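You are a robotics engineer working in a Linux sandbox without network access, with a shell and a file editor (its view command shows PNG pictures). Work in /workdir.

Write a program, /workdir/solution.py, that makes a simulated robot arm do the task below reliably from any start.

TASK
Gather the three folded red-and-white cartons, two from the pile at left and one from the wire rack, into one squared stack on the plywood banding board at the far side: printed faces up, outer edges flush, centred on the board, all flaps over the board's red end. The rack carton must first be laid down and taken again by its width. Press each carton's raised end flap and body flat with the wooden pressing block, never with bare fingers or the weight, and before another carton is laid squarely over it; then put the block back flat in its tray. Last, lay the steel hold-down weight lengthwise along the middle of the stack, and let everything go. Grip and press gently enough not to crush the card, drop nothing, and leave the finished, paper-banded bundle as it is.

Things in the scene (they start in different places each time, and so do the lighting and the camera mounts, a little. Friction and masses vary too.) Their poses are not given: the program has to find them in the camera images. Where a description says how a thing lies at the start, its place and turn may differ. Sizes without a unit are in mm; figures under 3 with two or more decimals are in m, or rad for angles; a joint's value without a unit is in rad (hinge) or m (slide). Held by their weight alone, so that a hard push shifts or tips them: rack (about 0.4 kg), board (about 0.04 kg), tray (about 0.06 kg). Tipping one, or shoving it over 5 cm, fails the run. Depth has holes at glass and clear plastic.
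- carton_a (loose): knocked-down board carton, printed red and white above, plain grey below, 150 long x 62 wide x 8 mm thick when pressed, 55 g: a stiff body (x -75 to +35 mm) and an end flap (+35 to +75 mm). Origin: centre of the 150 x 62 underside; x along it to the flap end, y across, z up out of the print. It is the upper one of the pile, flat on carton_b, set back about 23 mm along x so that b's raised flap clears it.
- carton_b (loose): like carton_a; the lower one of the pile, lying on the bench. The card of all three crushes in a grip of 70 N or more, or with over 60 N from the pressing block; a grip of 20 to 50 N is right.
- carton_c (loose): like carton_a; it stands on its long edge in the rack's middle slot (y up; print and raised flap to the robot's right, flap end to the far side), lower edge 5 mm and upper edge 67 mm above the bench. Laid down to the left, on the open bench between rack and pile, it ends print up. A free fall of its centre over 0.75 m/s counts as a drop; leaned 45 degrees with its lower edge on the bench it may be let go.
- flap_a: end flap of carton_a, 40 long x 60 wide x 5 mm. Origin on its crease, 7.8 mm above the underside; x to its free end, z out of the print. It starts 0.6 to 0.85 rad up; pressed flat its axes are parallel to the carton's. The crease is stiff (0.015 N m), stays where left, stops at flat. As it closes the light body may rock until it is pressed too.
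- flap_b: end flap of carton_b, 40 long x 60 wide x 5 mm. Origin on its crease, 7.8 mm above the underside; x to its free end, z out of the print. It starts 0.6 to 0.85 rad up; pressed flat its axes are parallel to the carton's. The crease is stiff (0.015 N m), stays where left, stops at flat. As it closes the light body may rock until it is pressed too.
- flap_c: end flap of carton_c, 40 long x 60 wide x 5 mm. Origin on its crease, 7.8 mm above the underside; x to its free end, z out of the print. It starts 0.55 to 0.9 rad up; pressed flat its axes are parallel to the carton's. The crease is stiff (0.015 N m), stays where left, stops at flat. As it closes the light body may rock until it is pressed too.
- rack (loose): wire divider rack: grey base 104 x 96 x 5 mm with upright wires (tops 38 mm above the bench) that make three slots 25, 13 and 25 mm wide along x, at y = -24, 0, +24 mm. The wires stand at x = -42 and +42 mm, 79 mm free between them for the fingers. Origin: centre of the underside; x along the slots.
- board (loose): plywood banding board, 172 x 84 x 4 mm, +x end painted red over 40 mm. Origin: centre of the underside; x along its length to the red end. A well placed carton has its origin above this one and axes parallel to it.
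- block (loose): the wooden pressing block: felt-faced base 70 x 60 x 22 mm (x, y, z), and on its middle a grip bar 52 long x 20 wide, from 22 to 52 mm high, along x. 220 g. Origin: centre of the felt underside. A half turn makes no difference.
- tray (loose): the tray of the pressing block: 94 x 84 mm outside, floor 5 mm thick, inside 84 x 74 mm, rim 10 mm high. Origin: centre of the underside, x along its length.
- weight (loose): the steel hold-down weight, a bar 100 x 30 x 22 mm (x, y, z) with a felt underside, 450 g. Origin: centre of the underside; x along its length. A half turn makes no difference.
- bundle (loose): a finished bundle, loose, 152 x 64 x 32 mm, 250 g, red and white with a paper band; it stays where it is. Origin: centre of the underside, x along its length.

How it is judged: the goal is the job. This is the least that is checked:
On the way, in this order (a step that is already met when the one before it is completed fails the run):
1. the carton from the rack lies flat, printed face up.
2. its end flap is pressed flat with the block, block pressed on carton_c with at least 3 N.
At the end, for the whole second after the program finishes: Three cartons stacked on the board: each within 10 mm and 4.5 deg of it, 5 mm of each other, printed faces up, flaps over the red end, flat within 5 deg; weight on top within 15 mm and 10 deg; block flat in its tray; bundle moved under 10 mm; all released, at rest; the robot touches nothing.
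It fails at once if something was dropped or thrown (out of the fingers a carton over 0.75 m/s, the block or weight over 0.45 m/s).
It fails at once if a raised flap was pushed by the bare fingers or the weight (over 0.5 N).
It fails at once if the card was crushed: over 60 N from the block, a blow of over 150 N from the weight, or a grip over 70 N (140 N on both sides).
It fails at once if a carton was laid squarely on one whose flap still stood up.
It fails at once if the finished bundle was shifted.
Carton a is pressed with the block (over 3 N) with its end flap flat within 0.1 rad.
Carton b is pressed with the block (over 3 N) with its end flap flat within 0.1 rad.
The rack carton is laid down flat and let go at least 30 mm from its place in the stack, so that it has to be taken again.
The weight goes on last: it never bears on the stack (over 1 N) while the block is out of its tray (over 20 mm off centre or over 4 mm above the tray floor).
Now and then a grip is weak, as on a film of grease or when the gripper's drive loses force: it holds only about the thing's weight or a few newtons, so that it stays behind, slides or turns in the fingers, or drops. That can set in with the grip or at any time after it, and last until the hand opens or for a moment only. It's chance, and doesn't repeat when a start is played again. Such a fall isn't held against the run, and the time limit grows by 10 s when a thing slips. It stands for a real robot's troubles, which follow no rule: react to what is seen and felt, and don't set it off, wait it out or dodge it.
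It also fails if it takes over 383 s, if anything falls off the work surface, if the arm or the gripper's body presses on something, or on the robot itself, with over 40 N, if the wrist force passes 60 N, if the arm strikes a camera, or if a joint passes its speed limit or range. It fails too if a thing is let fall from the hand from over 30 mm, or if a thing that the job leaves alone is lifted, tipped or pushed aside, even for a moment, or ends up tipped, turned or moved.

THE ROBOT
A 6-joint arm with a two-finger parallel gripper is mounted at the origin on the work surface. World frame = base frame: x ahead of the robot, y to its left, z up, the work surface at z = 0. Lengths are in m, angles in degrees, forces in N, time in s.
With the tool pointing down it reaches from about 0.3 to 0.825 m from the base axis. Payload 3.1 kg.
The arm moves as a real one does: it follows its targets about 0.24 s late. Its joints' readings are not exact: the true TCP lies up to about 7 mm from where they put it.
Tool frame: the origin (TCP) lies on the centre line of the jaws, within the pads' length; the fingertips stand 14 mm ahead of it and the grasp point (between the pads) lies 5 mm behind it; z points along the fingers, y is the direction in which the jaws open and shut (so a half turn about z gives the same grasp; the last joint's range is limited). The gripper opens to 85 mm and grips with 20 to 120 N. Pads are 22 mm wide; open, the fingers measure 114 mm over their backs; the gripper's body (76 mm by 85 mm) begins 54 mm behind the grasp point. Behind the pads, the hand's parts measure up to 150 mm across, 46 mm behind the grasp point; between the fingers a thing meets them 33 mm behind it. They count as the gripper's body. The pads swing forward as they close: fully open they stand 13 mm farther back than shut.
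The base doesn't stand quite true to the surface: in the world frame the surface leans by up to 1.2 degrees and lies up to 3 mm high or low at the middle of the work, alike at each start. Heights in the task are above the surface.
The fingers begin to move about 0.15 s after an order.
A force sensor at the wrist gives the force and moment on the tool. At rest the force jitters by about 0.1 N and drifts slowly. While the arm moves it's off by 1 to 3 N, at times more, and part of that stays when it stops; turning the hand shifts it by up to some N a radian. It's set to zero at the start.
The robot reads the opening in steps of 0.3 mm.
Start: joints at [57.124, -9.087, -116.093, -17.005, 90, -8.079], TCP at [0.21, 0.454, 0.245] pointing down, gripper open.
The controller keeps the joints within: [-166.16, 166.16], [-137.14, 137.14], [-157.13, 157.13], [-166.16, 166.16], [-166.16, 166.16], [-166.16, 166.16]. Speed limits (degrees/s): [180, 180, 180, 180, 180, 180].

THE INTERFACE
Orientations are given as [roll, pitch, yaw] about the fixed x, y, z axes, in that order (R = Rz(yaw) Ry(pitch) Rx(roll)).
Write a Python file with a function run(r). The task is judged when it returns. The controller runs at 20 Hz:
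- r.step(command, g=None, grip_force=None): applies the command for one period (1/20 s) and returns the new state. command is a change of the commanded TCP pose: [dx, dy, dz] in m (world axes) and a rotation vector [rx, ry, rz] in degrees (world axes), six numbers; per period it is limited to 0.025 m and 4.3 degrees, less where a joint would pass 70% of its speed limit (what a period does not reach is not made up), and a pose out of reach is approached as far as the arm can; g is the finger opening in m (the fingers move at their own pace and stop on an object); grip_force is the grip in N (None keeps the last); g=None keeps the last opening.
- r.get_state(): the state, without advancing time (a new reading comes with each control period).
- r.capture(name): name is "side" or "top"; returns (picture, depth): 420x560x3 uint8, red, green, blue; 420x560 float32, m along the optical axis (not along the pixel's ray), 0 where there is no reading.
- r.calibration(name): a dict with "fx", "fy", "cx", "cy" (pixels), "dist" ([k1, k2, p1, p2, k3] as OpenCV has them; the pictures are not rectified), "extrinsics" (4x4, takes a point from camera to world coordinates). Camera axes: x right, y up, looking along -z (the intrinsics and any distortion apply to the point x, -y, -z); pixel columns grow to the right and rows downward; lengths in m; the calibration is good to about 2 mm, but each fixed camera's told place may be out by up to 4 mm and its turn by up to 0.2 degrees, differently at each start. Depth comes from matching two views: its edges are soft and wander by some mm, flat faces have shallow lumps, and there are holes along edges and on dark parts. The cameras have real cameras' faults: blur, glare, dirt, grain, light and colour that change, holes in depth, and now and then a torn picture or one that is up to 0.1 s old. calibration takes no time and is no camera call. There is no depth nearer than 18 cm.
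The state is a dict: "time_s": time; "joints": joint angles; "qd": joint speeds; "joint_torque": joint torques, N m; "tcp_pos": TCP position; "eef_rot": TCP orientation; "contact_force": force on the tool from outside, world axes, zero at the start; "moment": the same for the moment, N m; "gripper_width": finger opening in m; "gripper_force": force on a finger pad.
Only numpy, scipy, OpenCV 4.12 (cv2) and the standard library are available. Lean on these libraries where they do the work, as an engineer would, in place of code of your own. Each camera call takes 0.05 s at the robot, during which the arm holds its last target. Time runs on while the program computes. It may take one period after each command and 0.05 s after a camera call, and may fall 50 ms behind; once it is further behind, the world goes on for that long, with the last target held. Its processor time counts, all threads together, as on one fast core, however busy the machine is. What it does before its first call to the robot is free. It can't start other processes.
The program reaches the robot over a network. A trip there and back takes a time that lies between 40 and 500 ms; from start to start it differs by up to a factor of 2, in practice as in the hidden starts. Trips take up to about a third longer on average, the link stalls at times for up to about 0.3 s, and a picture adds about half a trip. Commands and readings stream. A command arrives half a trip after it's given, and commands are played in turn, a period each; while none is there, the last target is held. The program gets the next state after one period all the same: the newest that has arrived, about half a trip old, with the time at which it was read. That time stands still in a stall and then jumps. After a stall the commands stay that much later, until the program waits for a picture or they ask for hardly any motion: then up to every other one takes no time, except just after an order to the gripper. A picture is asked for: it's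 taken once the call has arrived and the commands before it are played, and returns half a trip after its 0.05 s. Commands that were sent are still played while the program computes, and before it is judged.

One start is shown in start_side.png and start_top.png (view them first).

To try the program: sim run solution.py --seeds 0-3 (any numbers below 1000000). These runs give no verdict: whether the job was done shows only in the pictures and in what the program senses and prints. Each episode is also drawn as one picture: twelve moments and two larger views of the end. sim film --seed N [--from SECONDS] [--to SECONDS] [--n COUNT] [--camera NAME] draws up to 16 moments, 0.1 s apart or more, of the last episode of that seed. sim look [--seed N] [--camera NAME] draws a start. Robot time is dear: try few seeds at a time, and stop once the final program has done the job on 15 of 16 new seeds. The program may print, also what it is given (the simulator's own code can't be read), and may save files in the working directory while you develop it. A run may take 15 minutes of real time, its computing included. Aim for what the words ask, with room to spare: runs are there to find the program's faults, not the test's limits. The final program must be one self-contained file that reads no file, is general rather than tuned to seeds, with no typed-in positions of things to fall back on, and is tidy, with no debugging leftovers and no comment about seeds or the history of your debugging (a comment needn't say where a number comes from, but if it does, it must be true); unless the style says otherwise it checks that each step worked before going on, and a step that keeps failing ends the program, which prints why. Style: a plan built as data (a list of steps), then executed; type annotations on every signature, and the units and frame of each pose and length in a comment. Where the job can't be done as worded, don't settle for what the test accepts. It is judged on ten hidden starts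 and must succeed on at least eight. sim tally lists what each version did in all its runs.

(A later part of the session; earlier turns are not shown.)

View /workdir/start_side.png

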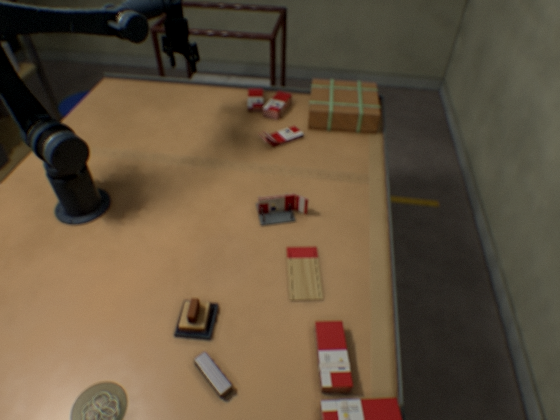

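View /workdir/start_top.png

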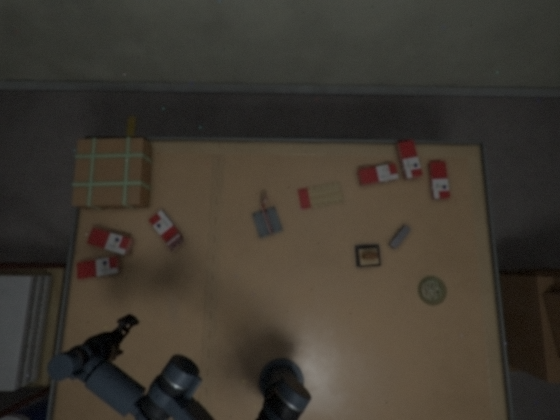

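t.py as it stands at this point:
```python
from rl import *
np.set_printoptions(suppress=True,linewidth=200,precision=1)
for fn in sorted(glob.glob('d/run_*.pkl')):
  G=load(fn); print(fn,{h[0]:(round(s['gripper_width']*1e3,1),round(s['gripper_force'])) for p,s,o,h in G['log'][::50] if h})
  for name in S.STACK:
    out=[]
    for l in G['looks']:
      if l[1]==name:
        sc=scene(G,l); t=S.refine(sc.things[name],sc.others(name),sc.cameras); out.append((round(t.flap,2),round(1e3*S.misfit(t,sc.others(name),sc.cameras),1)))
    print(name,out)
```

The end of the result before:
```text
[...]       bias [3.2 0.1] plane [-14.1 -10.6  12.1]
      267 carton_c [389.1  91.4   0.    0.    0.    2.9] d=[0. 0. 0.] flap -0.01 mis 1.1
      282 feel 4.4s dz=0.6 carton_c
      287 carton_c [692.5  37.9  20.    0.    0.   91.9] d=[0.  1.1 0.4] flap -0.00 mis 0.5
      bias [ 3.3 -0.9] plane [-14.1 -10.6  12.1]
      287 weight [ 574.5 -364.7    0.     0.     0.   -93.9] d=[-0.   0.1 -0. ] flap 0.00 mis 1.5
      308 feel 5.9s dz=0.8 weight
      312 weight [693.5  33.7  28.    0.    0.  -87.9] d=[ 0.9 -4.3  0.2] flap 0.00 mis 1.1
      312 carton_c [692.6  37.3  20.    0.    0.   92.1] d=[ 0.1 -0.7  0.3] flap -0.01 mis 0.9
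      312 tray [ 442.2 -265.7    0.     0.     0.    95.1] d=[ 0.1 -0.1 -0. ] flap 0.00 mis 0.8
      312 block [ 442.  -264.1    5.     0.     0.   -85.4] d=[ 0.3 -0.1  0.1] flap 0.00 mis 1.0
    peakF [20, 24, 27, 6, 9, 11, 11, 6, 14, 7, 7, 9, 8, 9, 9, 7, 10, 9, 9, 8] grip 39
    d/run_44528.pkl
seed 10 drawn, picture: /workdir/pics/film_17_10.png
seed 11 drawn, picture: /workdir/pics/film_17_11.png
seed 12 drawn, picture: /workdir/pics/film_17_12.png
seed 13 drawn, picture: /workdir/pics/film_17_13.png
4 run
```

```bash
cd /workdir; cat > wk.py <<'E'
import pickle,sys,numpy as np
for fn in sys.argv[1:]:
  G=pickle.load(open(fn,'rb')); ev=[];cur=None;n=0;ph=None
  for p,s,o,h in G['log']:
    n+= bool(h and not ph); ph=h
    if h and s['gripper_force']<24:
        if cur is None: cur=[h[0],round(s['time_s'],1),0,99,round(p[2]*1e3)]; ev.append(cur)
        cur[2]=round(s['time_s'],1); cur[3]=round(min(cur[3],s['gripper_force']),1)
    else: cur=None
  print(fn,n,'grips',ev)
E
python3 wk.py d/run_*.pkl; cat > t.py <<'E'
import pickle,numpy as np
np.set_printoptions(suppress=True,linewidth=200,precision=1)
G=pickle.load(open('d/run_44528.pkl','rb'))
for p,s,o,h in G['log'][::5]:
    if 97<s['time_s']<124 : print(round(s['time_s'],1),p[:3]*1e3,s['tcp_pos'][2].round(4),s['contact_force'],round(o*1e3),round(s['gripper_width']*1e3,1),round(s['gripper_force'],1))
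E
python3 t.py
```

View /workdir/pics/film_17_11.png

```text
d/run_41265.pkl 8 grips []
d/run_41908.pkl 9 grips [['carton_b', 205.7, 214.4, 12.5, -2]]
d/run_42166.pkl 7 grips [['carton_a', 71.4, 72.8, 5.2, -1]]
d/run_42668.pkl 8 grips []
d/run_43146.pkl 8 grips [['carton_c', 204.5, 205.4, 0.0, -1]]
d/run_44528.pkl 10 grips [['block', 105.3, 105.3, 23.7, 65]]
d/run_44769.pkl 9 grips []
97.2 [345.  226.  138.3] 0.163 [-1.1 -0.4 -0.6] 46 46.4 0.0
97.4 [390.4 171.  131.8] 0.1593 [-0.9  0.7  0.4] 46 45.9 0.0
97.7 [430.4 100.3 124.7] 0.1541 [-0.3  0.3 -1.5] 46 45.9 0.0
98.0 [458.2  18.8 117.4] 0.1482 [ 0.1  0.8 -1. ] 46 45.9 0.0
98.2 [470.5 -65.2 110.5] 0.1427 [1.3 1.  1.2] 46 45.9 0.0
98.5 [ 468.7 -142.2  104.4] 0.1364 [ 0.8 -0.6  0. ] 46 45.9 0.0
98.7 [ 458.6 -204.    99.6] 0.1295 [1.2 0.9 0.1] 46 45.9 0.0
99.0 [ 447.5 -244.9   96.4] 0.1236 [ 0.6 -1.1 -0.4] 46 45.9 0.0
99.2 [ 441.7 -262.2   95. ] 0.118 [ 0.2 -1.4  0.5] 46 45.9 0.0
99.5 [ 441.5 -262.7   86.6] 0.1144 [ 1.5 -2.2  2.2] 46 45.9 0.0
99.7 [ 441.5 -262.7   59.7] 0.1118 [-0.2 -1.1  0.4] 46 45.9 0.0
99.9 [ 441.5 -262.7   35.2] 0.1124 [ 0.6 -1.4  0.2] 46 45.9 0.0
100.2 [ 441.5 -262.7   30.3] 0.1066 [ 1.1 -2.   1.4] 46 45.9 0.0
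100.5 [ 441.5 -262.7   30.3] 0.0802 [ 0.1 -1.1  1.3] 46 45.9 0.0
100.7 [ 441.5 -262.7   30.3] 0.0571 [ 0.3 -0.5 -0. ] 46 45.9 0.0
100.9 [ 441.5 -262.7   30.3] 0.0506 [ 0.2 -0.5  0.1] 46 45.9 0.0
101.2 [ 441.5 -262.7   30.3] 0.0492 [ 0.3 -0.6  0.2] 41 45.9 0.0
101.5 [ 441.5 -262.7   30.3] 0.0489 [ 0.2 -0.8 -0. ] 29 45.9 0.0
101.7 [ 441.5 -262.7   30.3] 0.0488 [ 0.2 -0.8  0.1] 16 45.9 0.0
102.0 [ 441.5 -262.7   30.3] 0.0488 [ 0.2 -0.7  0. ] 0 34.7 0.0
102.2 [ 441.5 -262.7   30.3] 0.0488 [ 0.2 -0.7  0. ] 0 22.4 0.0
102.4 [ 441.5 -262.7   30.3] 0.049 [-0.5 -0.3  2.2] 0 19.1 49.4
102.7 [ 441.5 -262.7   42.4] 0.049 [-0.5 -0.4  2.1] 0 19.1 49.4
102.9 [ 441.5 -262.7   64.5] 0.049 [-0.4 -0.4  2.2] 0 19.1 49.4
103.2 [ 445.2 -260.4   65.3] 0.049 [-0.4 -0.6  2. ] 0 19.1 49.4
103.5 [ 460.  -251.    65.3] 0.062 [-1.  -0.9 -2.8] 0 19.1 48.8
103.7 [ 484.7 -233.9   65.3] 0.0794 [-0.1 -0.7 -1.9] 0 19.1 48.9
103.9 [ 516.9 -208.7   65.3] 0.0827 [-0.4 -0.5 -1.8] 0 19.1 48.9
104.2 [ 553.4 -175.7   65.3] 0.0846 [ 0.8 -1.2 -3.1] 0 19.1 48.9
104.4 [ 590.5 -136.4   65.3] 0.0831 [-0.  -1.4 -3.3] 0 19.1 48.9
104.7 [624.7 -94.   65.3] 0.0818 [ 0.4 -2.  -2.1] 0 19.1 48.9
104.9 [653.1 -53.   65.3] 0.081 [-0.2 -1.7 -2.4] 0 19.1 48.9
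105.2 [674.  -18.5  65.3] 0.0796 [-2.3 -1.1 -1.3] 0 19.1 48.9
105.5 [686.6   4.5  65.3] 0.0785 [-0.1 -1.3 -3.5] 0 18.8 54.7
105.7 [690.7  12.6  65.3] 0.0775 [ 0.  -1.1 -2.7] 0 18.8 54.7
106.0 [690.7  12.6  65.3] 0.0769 [ 0.2 -0.4 -3.1] 0 18.8 54.7
106.2 [690.7  12.6  65.3] 0.0768 [ 0.9 -0.2 -2.6] 0 18.8 54.7
106.5 [690.7  12.6  65.3] 0.0768 [ 0.7 -0.5 -2.4] 0 18.8 54.7
106.7 [690.7  12.6  65.3] 0.0768 [ 0.3 -0.7 -2.3] 0 18.8 54.7
107.0 [690.7  12.6  63.3] 0.0768 [ 0.2 -0.8 -2.3] 0 18.8 54.7
107.2 [690.7  12.6  61.6] 0.0768 [ 0.2 -0.9 -2.3] 0 18.8 54.7
107.5 [690.7  12.6  61.2] 0.0762 [ 0.4 -0.6 -2.4] 0 18.8 54.7
107.7 [690.7  12.6  59.4] 0.0743 [ 0.8 -0.9 -2.4] 0 18.8 54.7
108.0 [690.7  12.6  58.9] 0.0741 [ 0.1 -0.9 -2.3] 0 18.8 54.7
108.2 [690.7  12.6  58.7] 0.0737 [ 0.2 -0.6 -2.3] 0 18.8 54.7
108.5 [690.7  12.6  57.9] 0.0719 [ 0.3 -0.5 -2.5] 0 18.8 54.7
108.7 [690.7  12.6  55.9] 0.0707 [ 0.2 -0.6 -2.4] 0 18.8 54.7
109.0 [690.7  12.6  54.9] 0.0701 [ 0.3 -0.6 -2.6] 0 18.8 54.7
109.2 [690.7  12.6  54.4] 0.0694 [ 0.2 -0.7 -2.5] 0 18.8 54.7
109.5 [690.7  12.6  52.6] 0.0675 [ 0.  -0.3 -2.6] 0 18.8 54.7
109.7 [690.7  12.6  51.4] 0.0665 [ 0.3 -0.7 -2.6] 0 18.8 54.7
109.9 [690.7  12.6  50.8] 0.0659 [ 0.2 -0.8 -2.3] 0 18.8 54.7
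110.2 [690.7  12.6  49.3] 0.0642 [ 0.1 -0.5 -2.2] 0 18.8 54.7
110.5 [690.7  12.6  47.8] 0.0629 [ 0.4 -0.4 -2.4] 0 18.8 54.7
110.7 [690.7  12.6  47. ] 0.062 [ 0.3 -0.6 -2.1] 0 18.8 54.7
111.0 [690.7  12.6  45.6] 0.0606 [ 0.2 -0.9 -2.1] 0 18.8 54.7
111.2 [690.7  12.6  44.3] 0.0595 [ 0.3 -0.5 -2.3] 0 18.8 54.7
111.5 [690.7  12.6  43.3] 0.0583 [ 0.4 -0.7 -2.5] 0 18.8 54.7
111.7 [690.7  12.6  42.1] 0.0569 [ 0.2 -0.5 -2.2] 0 18.8 54.7
111.9 [690.7  12.6  40.8] 0.0559 [ 0.3 -0.7 -2.3] 0 18.8 54.7
112.2 [690.7  12.6  39.7] 0.0547 [ 0.4 -1.1 -2.6] 0 18.8 54.7
112.5 [690.7  12.6  38.2] 0.0533 [ 0.5 -0.7 -2.3] 0 18.8 54.7
112.7 [690.7  12.6  37.7] 0.0529 [-0.6 -0.6  0.2] 0 18.8 55.2
113.0 [690.7  12.6  39.6] 0.0527 [-2.4  0.6  5.1] 0 18.8 55.9
113.2 [690.7  12.6  39.6] 0.0525 [-3.4  0.3  9.3] 0 18.8 56.4
113.4 [690.7  12.6  39.6] 0.0525 [-3.7  0.2  9.9] 0 18.8 56.6
113.7 [690.7  12.6  39.6] 0.0525 [-3.6  0.2 10. ] 0 18.8 56.6
114.0 [690.7  12.6  39.6] 0.0525 [-3.7  0.2 10. ] 31 18.8 56.6
114.2 [690.7  12.6  39.6] 0.0525 [-3.7  0.2  9.9] 44 18.8 56.6
114.5 [690.7  12.6  39.6] 0.0509 [ 0.4 -1.1 -0.6] 46 25.1 0.0
114.7 [690.7  12.6  39.6] 0.0499 [ 0.1 -0.5 -0.5] 46 38.2 0.0
115.0 [690.7  12.6  38.5] 0.0499 [ 0.1 -0.6 -0. ] 46 45.9 0.0
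115.2 [690.7  12.6  37.3] 0.05 [ 0.3 -0.6  0. ] 46 45.9 0.0
115.5 [690.7  12.6  37.3] 0.0497 [ 0.4 -0.6 -0. ] 46 45.9 0.0
115.6 [690.7  12.6  37.3] 0.0497 [ 0.2 -0.6  0.1] 46 45.9 0.0
116.0 [690.7  12.6  37.3] 0.0503 [ 0.4 -0.5 -0.3] 46 45.9 0.0
116.2 [690.7  12.6  37.3] 0.0507 [ 0.3 -0.6 -0. ] 46 45.9 0.0
116.4 [690.7  12.6  37.3] 0.0495 [ 0.5 -0.7 -0.1] 44 45.9 0.0
116.7 [690.7  12.6  37.3] 0.049 [ 0.1 -0.6  0.1] 31 45.9 0.0
117.0 [690.7  12.6  37.3] 0.049 [ 0.4 -0.5  0.2] 19 45.9 0.0
117.2 [690.7  12.6  37.3] 0.049 [ 0.3 -0.6 -0.1] 0 37.1 0.0
117.4 [690.7  12.6  37.3] 0.0491 [ 0.3 -0.6  0.1] 0 31.7 0.0
117.7 [690.7  12.6  37.3] 0.0494 [-0.5 -0.6  2.3] 0 19.1 49.3
118.0 [690.7  12.6  37.3] 0.0494 [ 0.9 -0.5  1.7] 0 19.1 49.4
118.2 [690.7  12.6  35.5] 0.0494 [ 0.9 -0.5  1.7] 0 19.1 49.4
118.5 [690.7  12.6  35.5] 0.0494 [ 0.9 -0.6  1.6] 0 19.1 49.4
118.7 [690.7  12.6  35.5] 0.0492 [-2.5 -0.6  5.6] 0 19.1 50.2
118.9 [690.7  12.6  36. ] 0.0484 [-2.4 -0.5  5.5] 0 19.1 51.8
119.2 [690.7  12.6  36. ] 0.0482 [-2.6 -0.5  5.9] 0 19.1 52.0
119.5 [690.7  12.6  36. ] 0.0482 [-2.6 -0.4  5.8] 0 19.1 52.1
119.7 [690.7  12.6  35. ] 0.0482 [-2.6 -0.5  5.8] 0 19.1 52.1
120.0 [690.7  12.6  35. ] 0.0482 [-2.7 -0.5  5.8] 0 19.1 52.1
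120.2 [690.7  12.6  35. ] 0.0482 [-2.6 -0.5  5.7] 0 19.1 52.1
120.4 [690.7  12.6  35. ] 0.0482 [-2.6 -0.5  5.8] 0 19.1 52.1
120.6 [690.7  12.6  34. ] 0.0478 [-2.6 -0.6  5.9] 0 19.1 52.8
120.9 [690.7  12.6  34. ] 0.0478 [-2.6 -0.5  5.8] 0 19.1 52.8
121.2 [690.7  12.6  34. ] 0.0478 [-2.7 -0.5  5.8] 0 19.1 52.8
121.5 [690.7  12.6  34. ] 0.0471 [-2.9 -0.4  5.9] 0 19.1 54.1
121.7 [690.7  12.6  33.1] 0.0471 [-2.7 -0.4  5.9] 0 19.1 54.2
122.0 [690.7  12.6  33.1] 0.047 [-2.7 -0.5  6. ] 0 19.1 54.2
122.2 [690.7  12.6  33.1] 0.047 [-2.8 -0.5  5.8] 0 19.1 54.3
122.5 [690.7  12.6  33.1] 0.0464 [-2.7 -0.5  6. ] 0 19.1 55.4
122.7 [690.7  12.6  32.2] 0.0463 [-1.2 -0.5  5.9] 0 19.1 55.7
123.0 [690.7  12.6  32.2] 0.0463 [-1.4 -0.5  6.1] 0 19.1 55.7
123.2 [690.7  12.6  32.2] 0.0459 [-2.  -0.8  6.4] 0 19.1 56.6
123.5 [690.7  12.6  32.2] 0.0459 [-3.  -0.5  7.6] 0 19.1 57.6
123.7 [690.7  12.6  31.4] 0.0459 [-3.  -0.3  7.9] 0 19.1 57.6
123.9 [690.7  12.6  31.4] 0.0459 [-3.1 -0.4  7.8] 0 19.1 57.6
```

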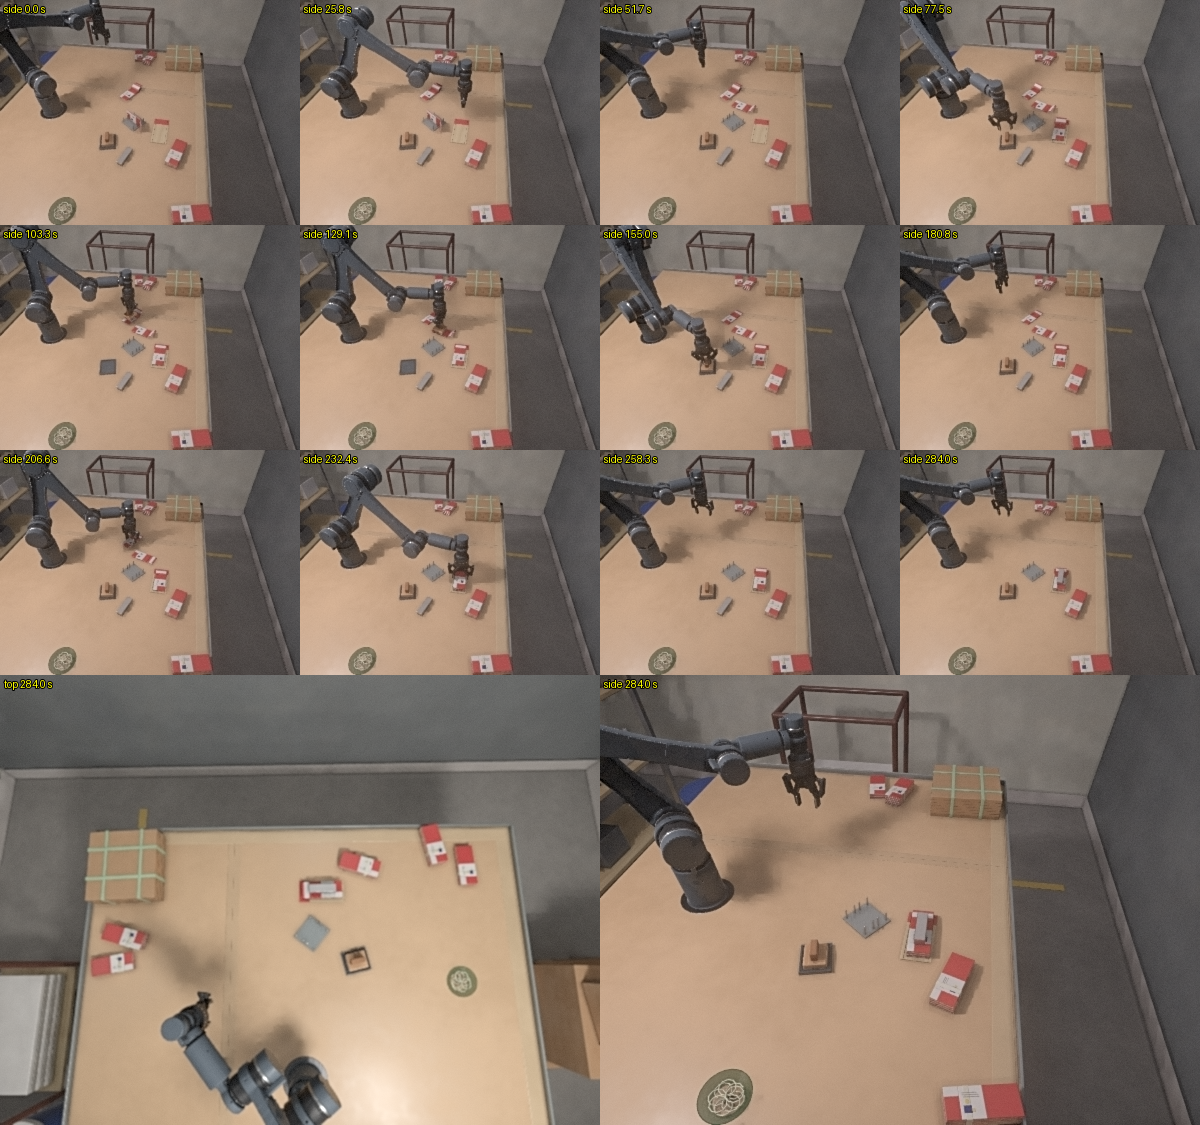

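```bash
cd /workdir; cat > reg.py <<'E'
import re,sys,numpy as np
rows=[];run=-1
num=lambda s:np.array(s.split(),float)
for f in sys.argv[1:]:
 for l in open(f):
  if re.match(r'seed \d+: ',l): run+=1; last={}; pend=None
  if m:=re.search(r'bias \[(.*?)\]',l): b=num(m[1])
  if m:=re.search(r'feel .*dz=(\S+) (carton_.|weight)',l): pend=(m[2],b,float(m[1])) if m[1]!='None' else None
  if m:=re.search(r'\d+ (\w+) \[(.*?)\] d=\[(.*?)\]',l):
    p=num(m[2]); d=num(m[3])
    if pend and pend[0]==m[1]:
      if m[1] in last and p[2]>3 and 0<pend[2]<1.5: rows.append((run,last[m[1]],p,d,pend[1],m[1]))
      pend=None
    last[m[1]]=p
def B(p,run):
    a=np.arctan2(p[1],p[0]); M=np.zeros((2,4+2*(rows[-1][0]+1))); M[:,0]=np.cos(a),np.sin(a); M[:,1]=-np.sin(a),np.cos(a); M[:,2:4]=np.eye(2); M[:,4+2*run:6+2*run]=np.eye(2); return M
A=[];y=[]
for run,p1,p2,d,b,n in rows:
    u=lambda p:np.array([np.cos(np.radians(p[5])),np.sin(np.radians(p[5]))])
    if n=='weight': continue
    O=np.outer(u(p2),u(p1)); A.append(O@B(p1,run)-B(p2,run)); y.append(d[:2]+(O-np.eye(2))@b)
A=np.vstack(A);y=np.concatenate(y); n=A.shape[1]
w=np.linalg.lstsq(np.vstack([A,np.diag([.1,.1,.3,.3]+[.5]*(n-4))]),np.r_[y,np.zeros(n)],rcond=None)[0]
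print(len(y)//2,w.round(1),(y-A@w).std().round(2)); print((y-A@w).reshape(-1,2).round(1).tolist())
E
python3 reg.py o1.txt
```

```text
18 [ 3.1  0.2  0.9  0.6 -0.8  1.  -0.1  1.   1.8 -0.4 -0.6 -1.4] 0.35
[[-0.2, 0.5], [0.0, -0.7], [-0.1, 0.7], [0.1, -0.7], [0.1, -0.2], [0.0, 0.3], [-0.0, -0.4], [0.0, 0.1], [0.1, -0.2], [-0.1, -0.1], [-0.2, -0.1], [-0.1, -0.1], [0.2, 0.1], [-0.1, 0.2], [0.1, -0.8], [0.1, -0.1], [0.1, -1.1], [0.2, 0.4]]
```

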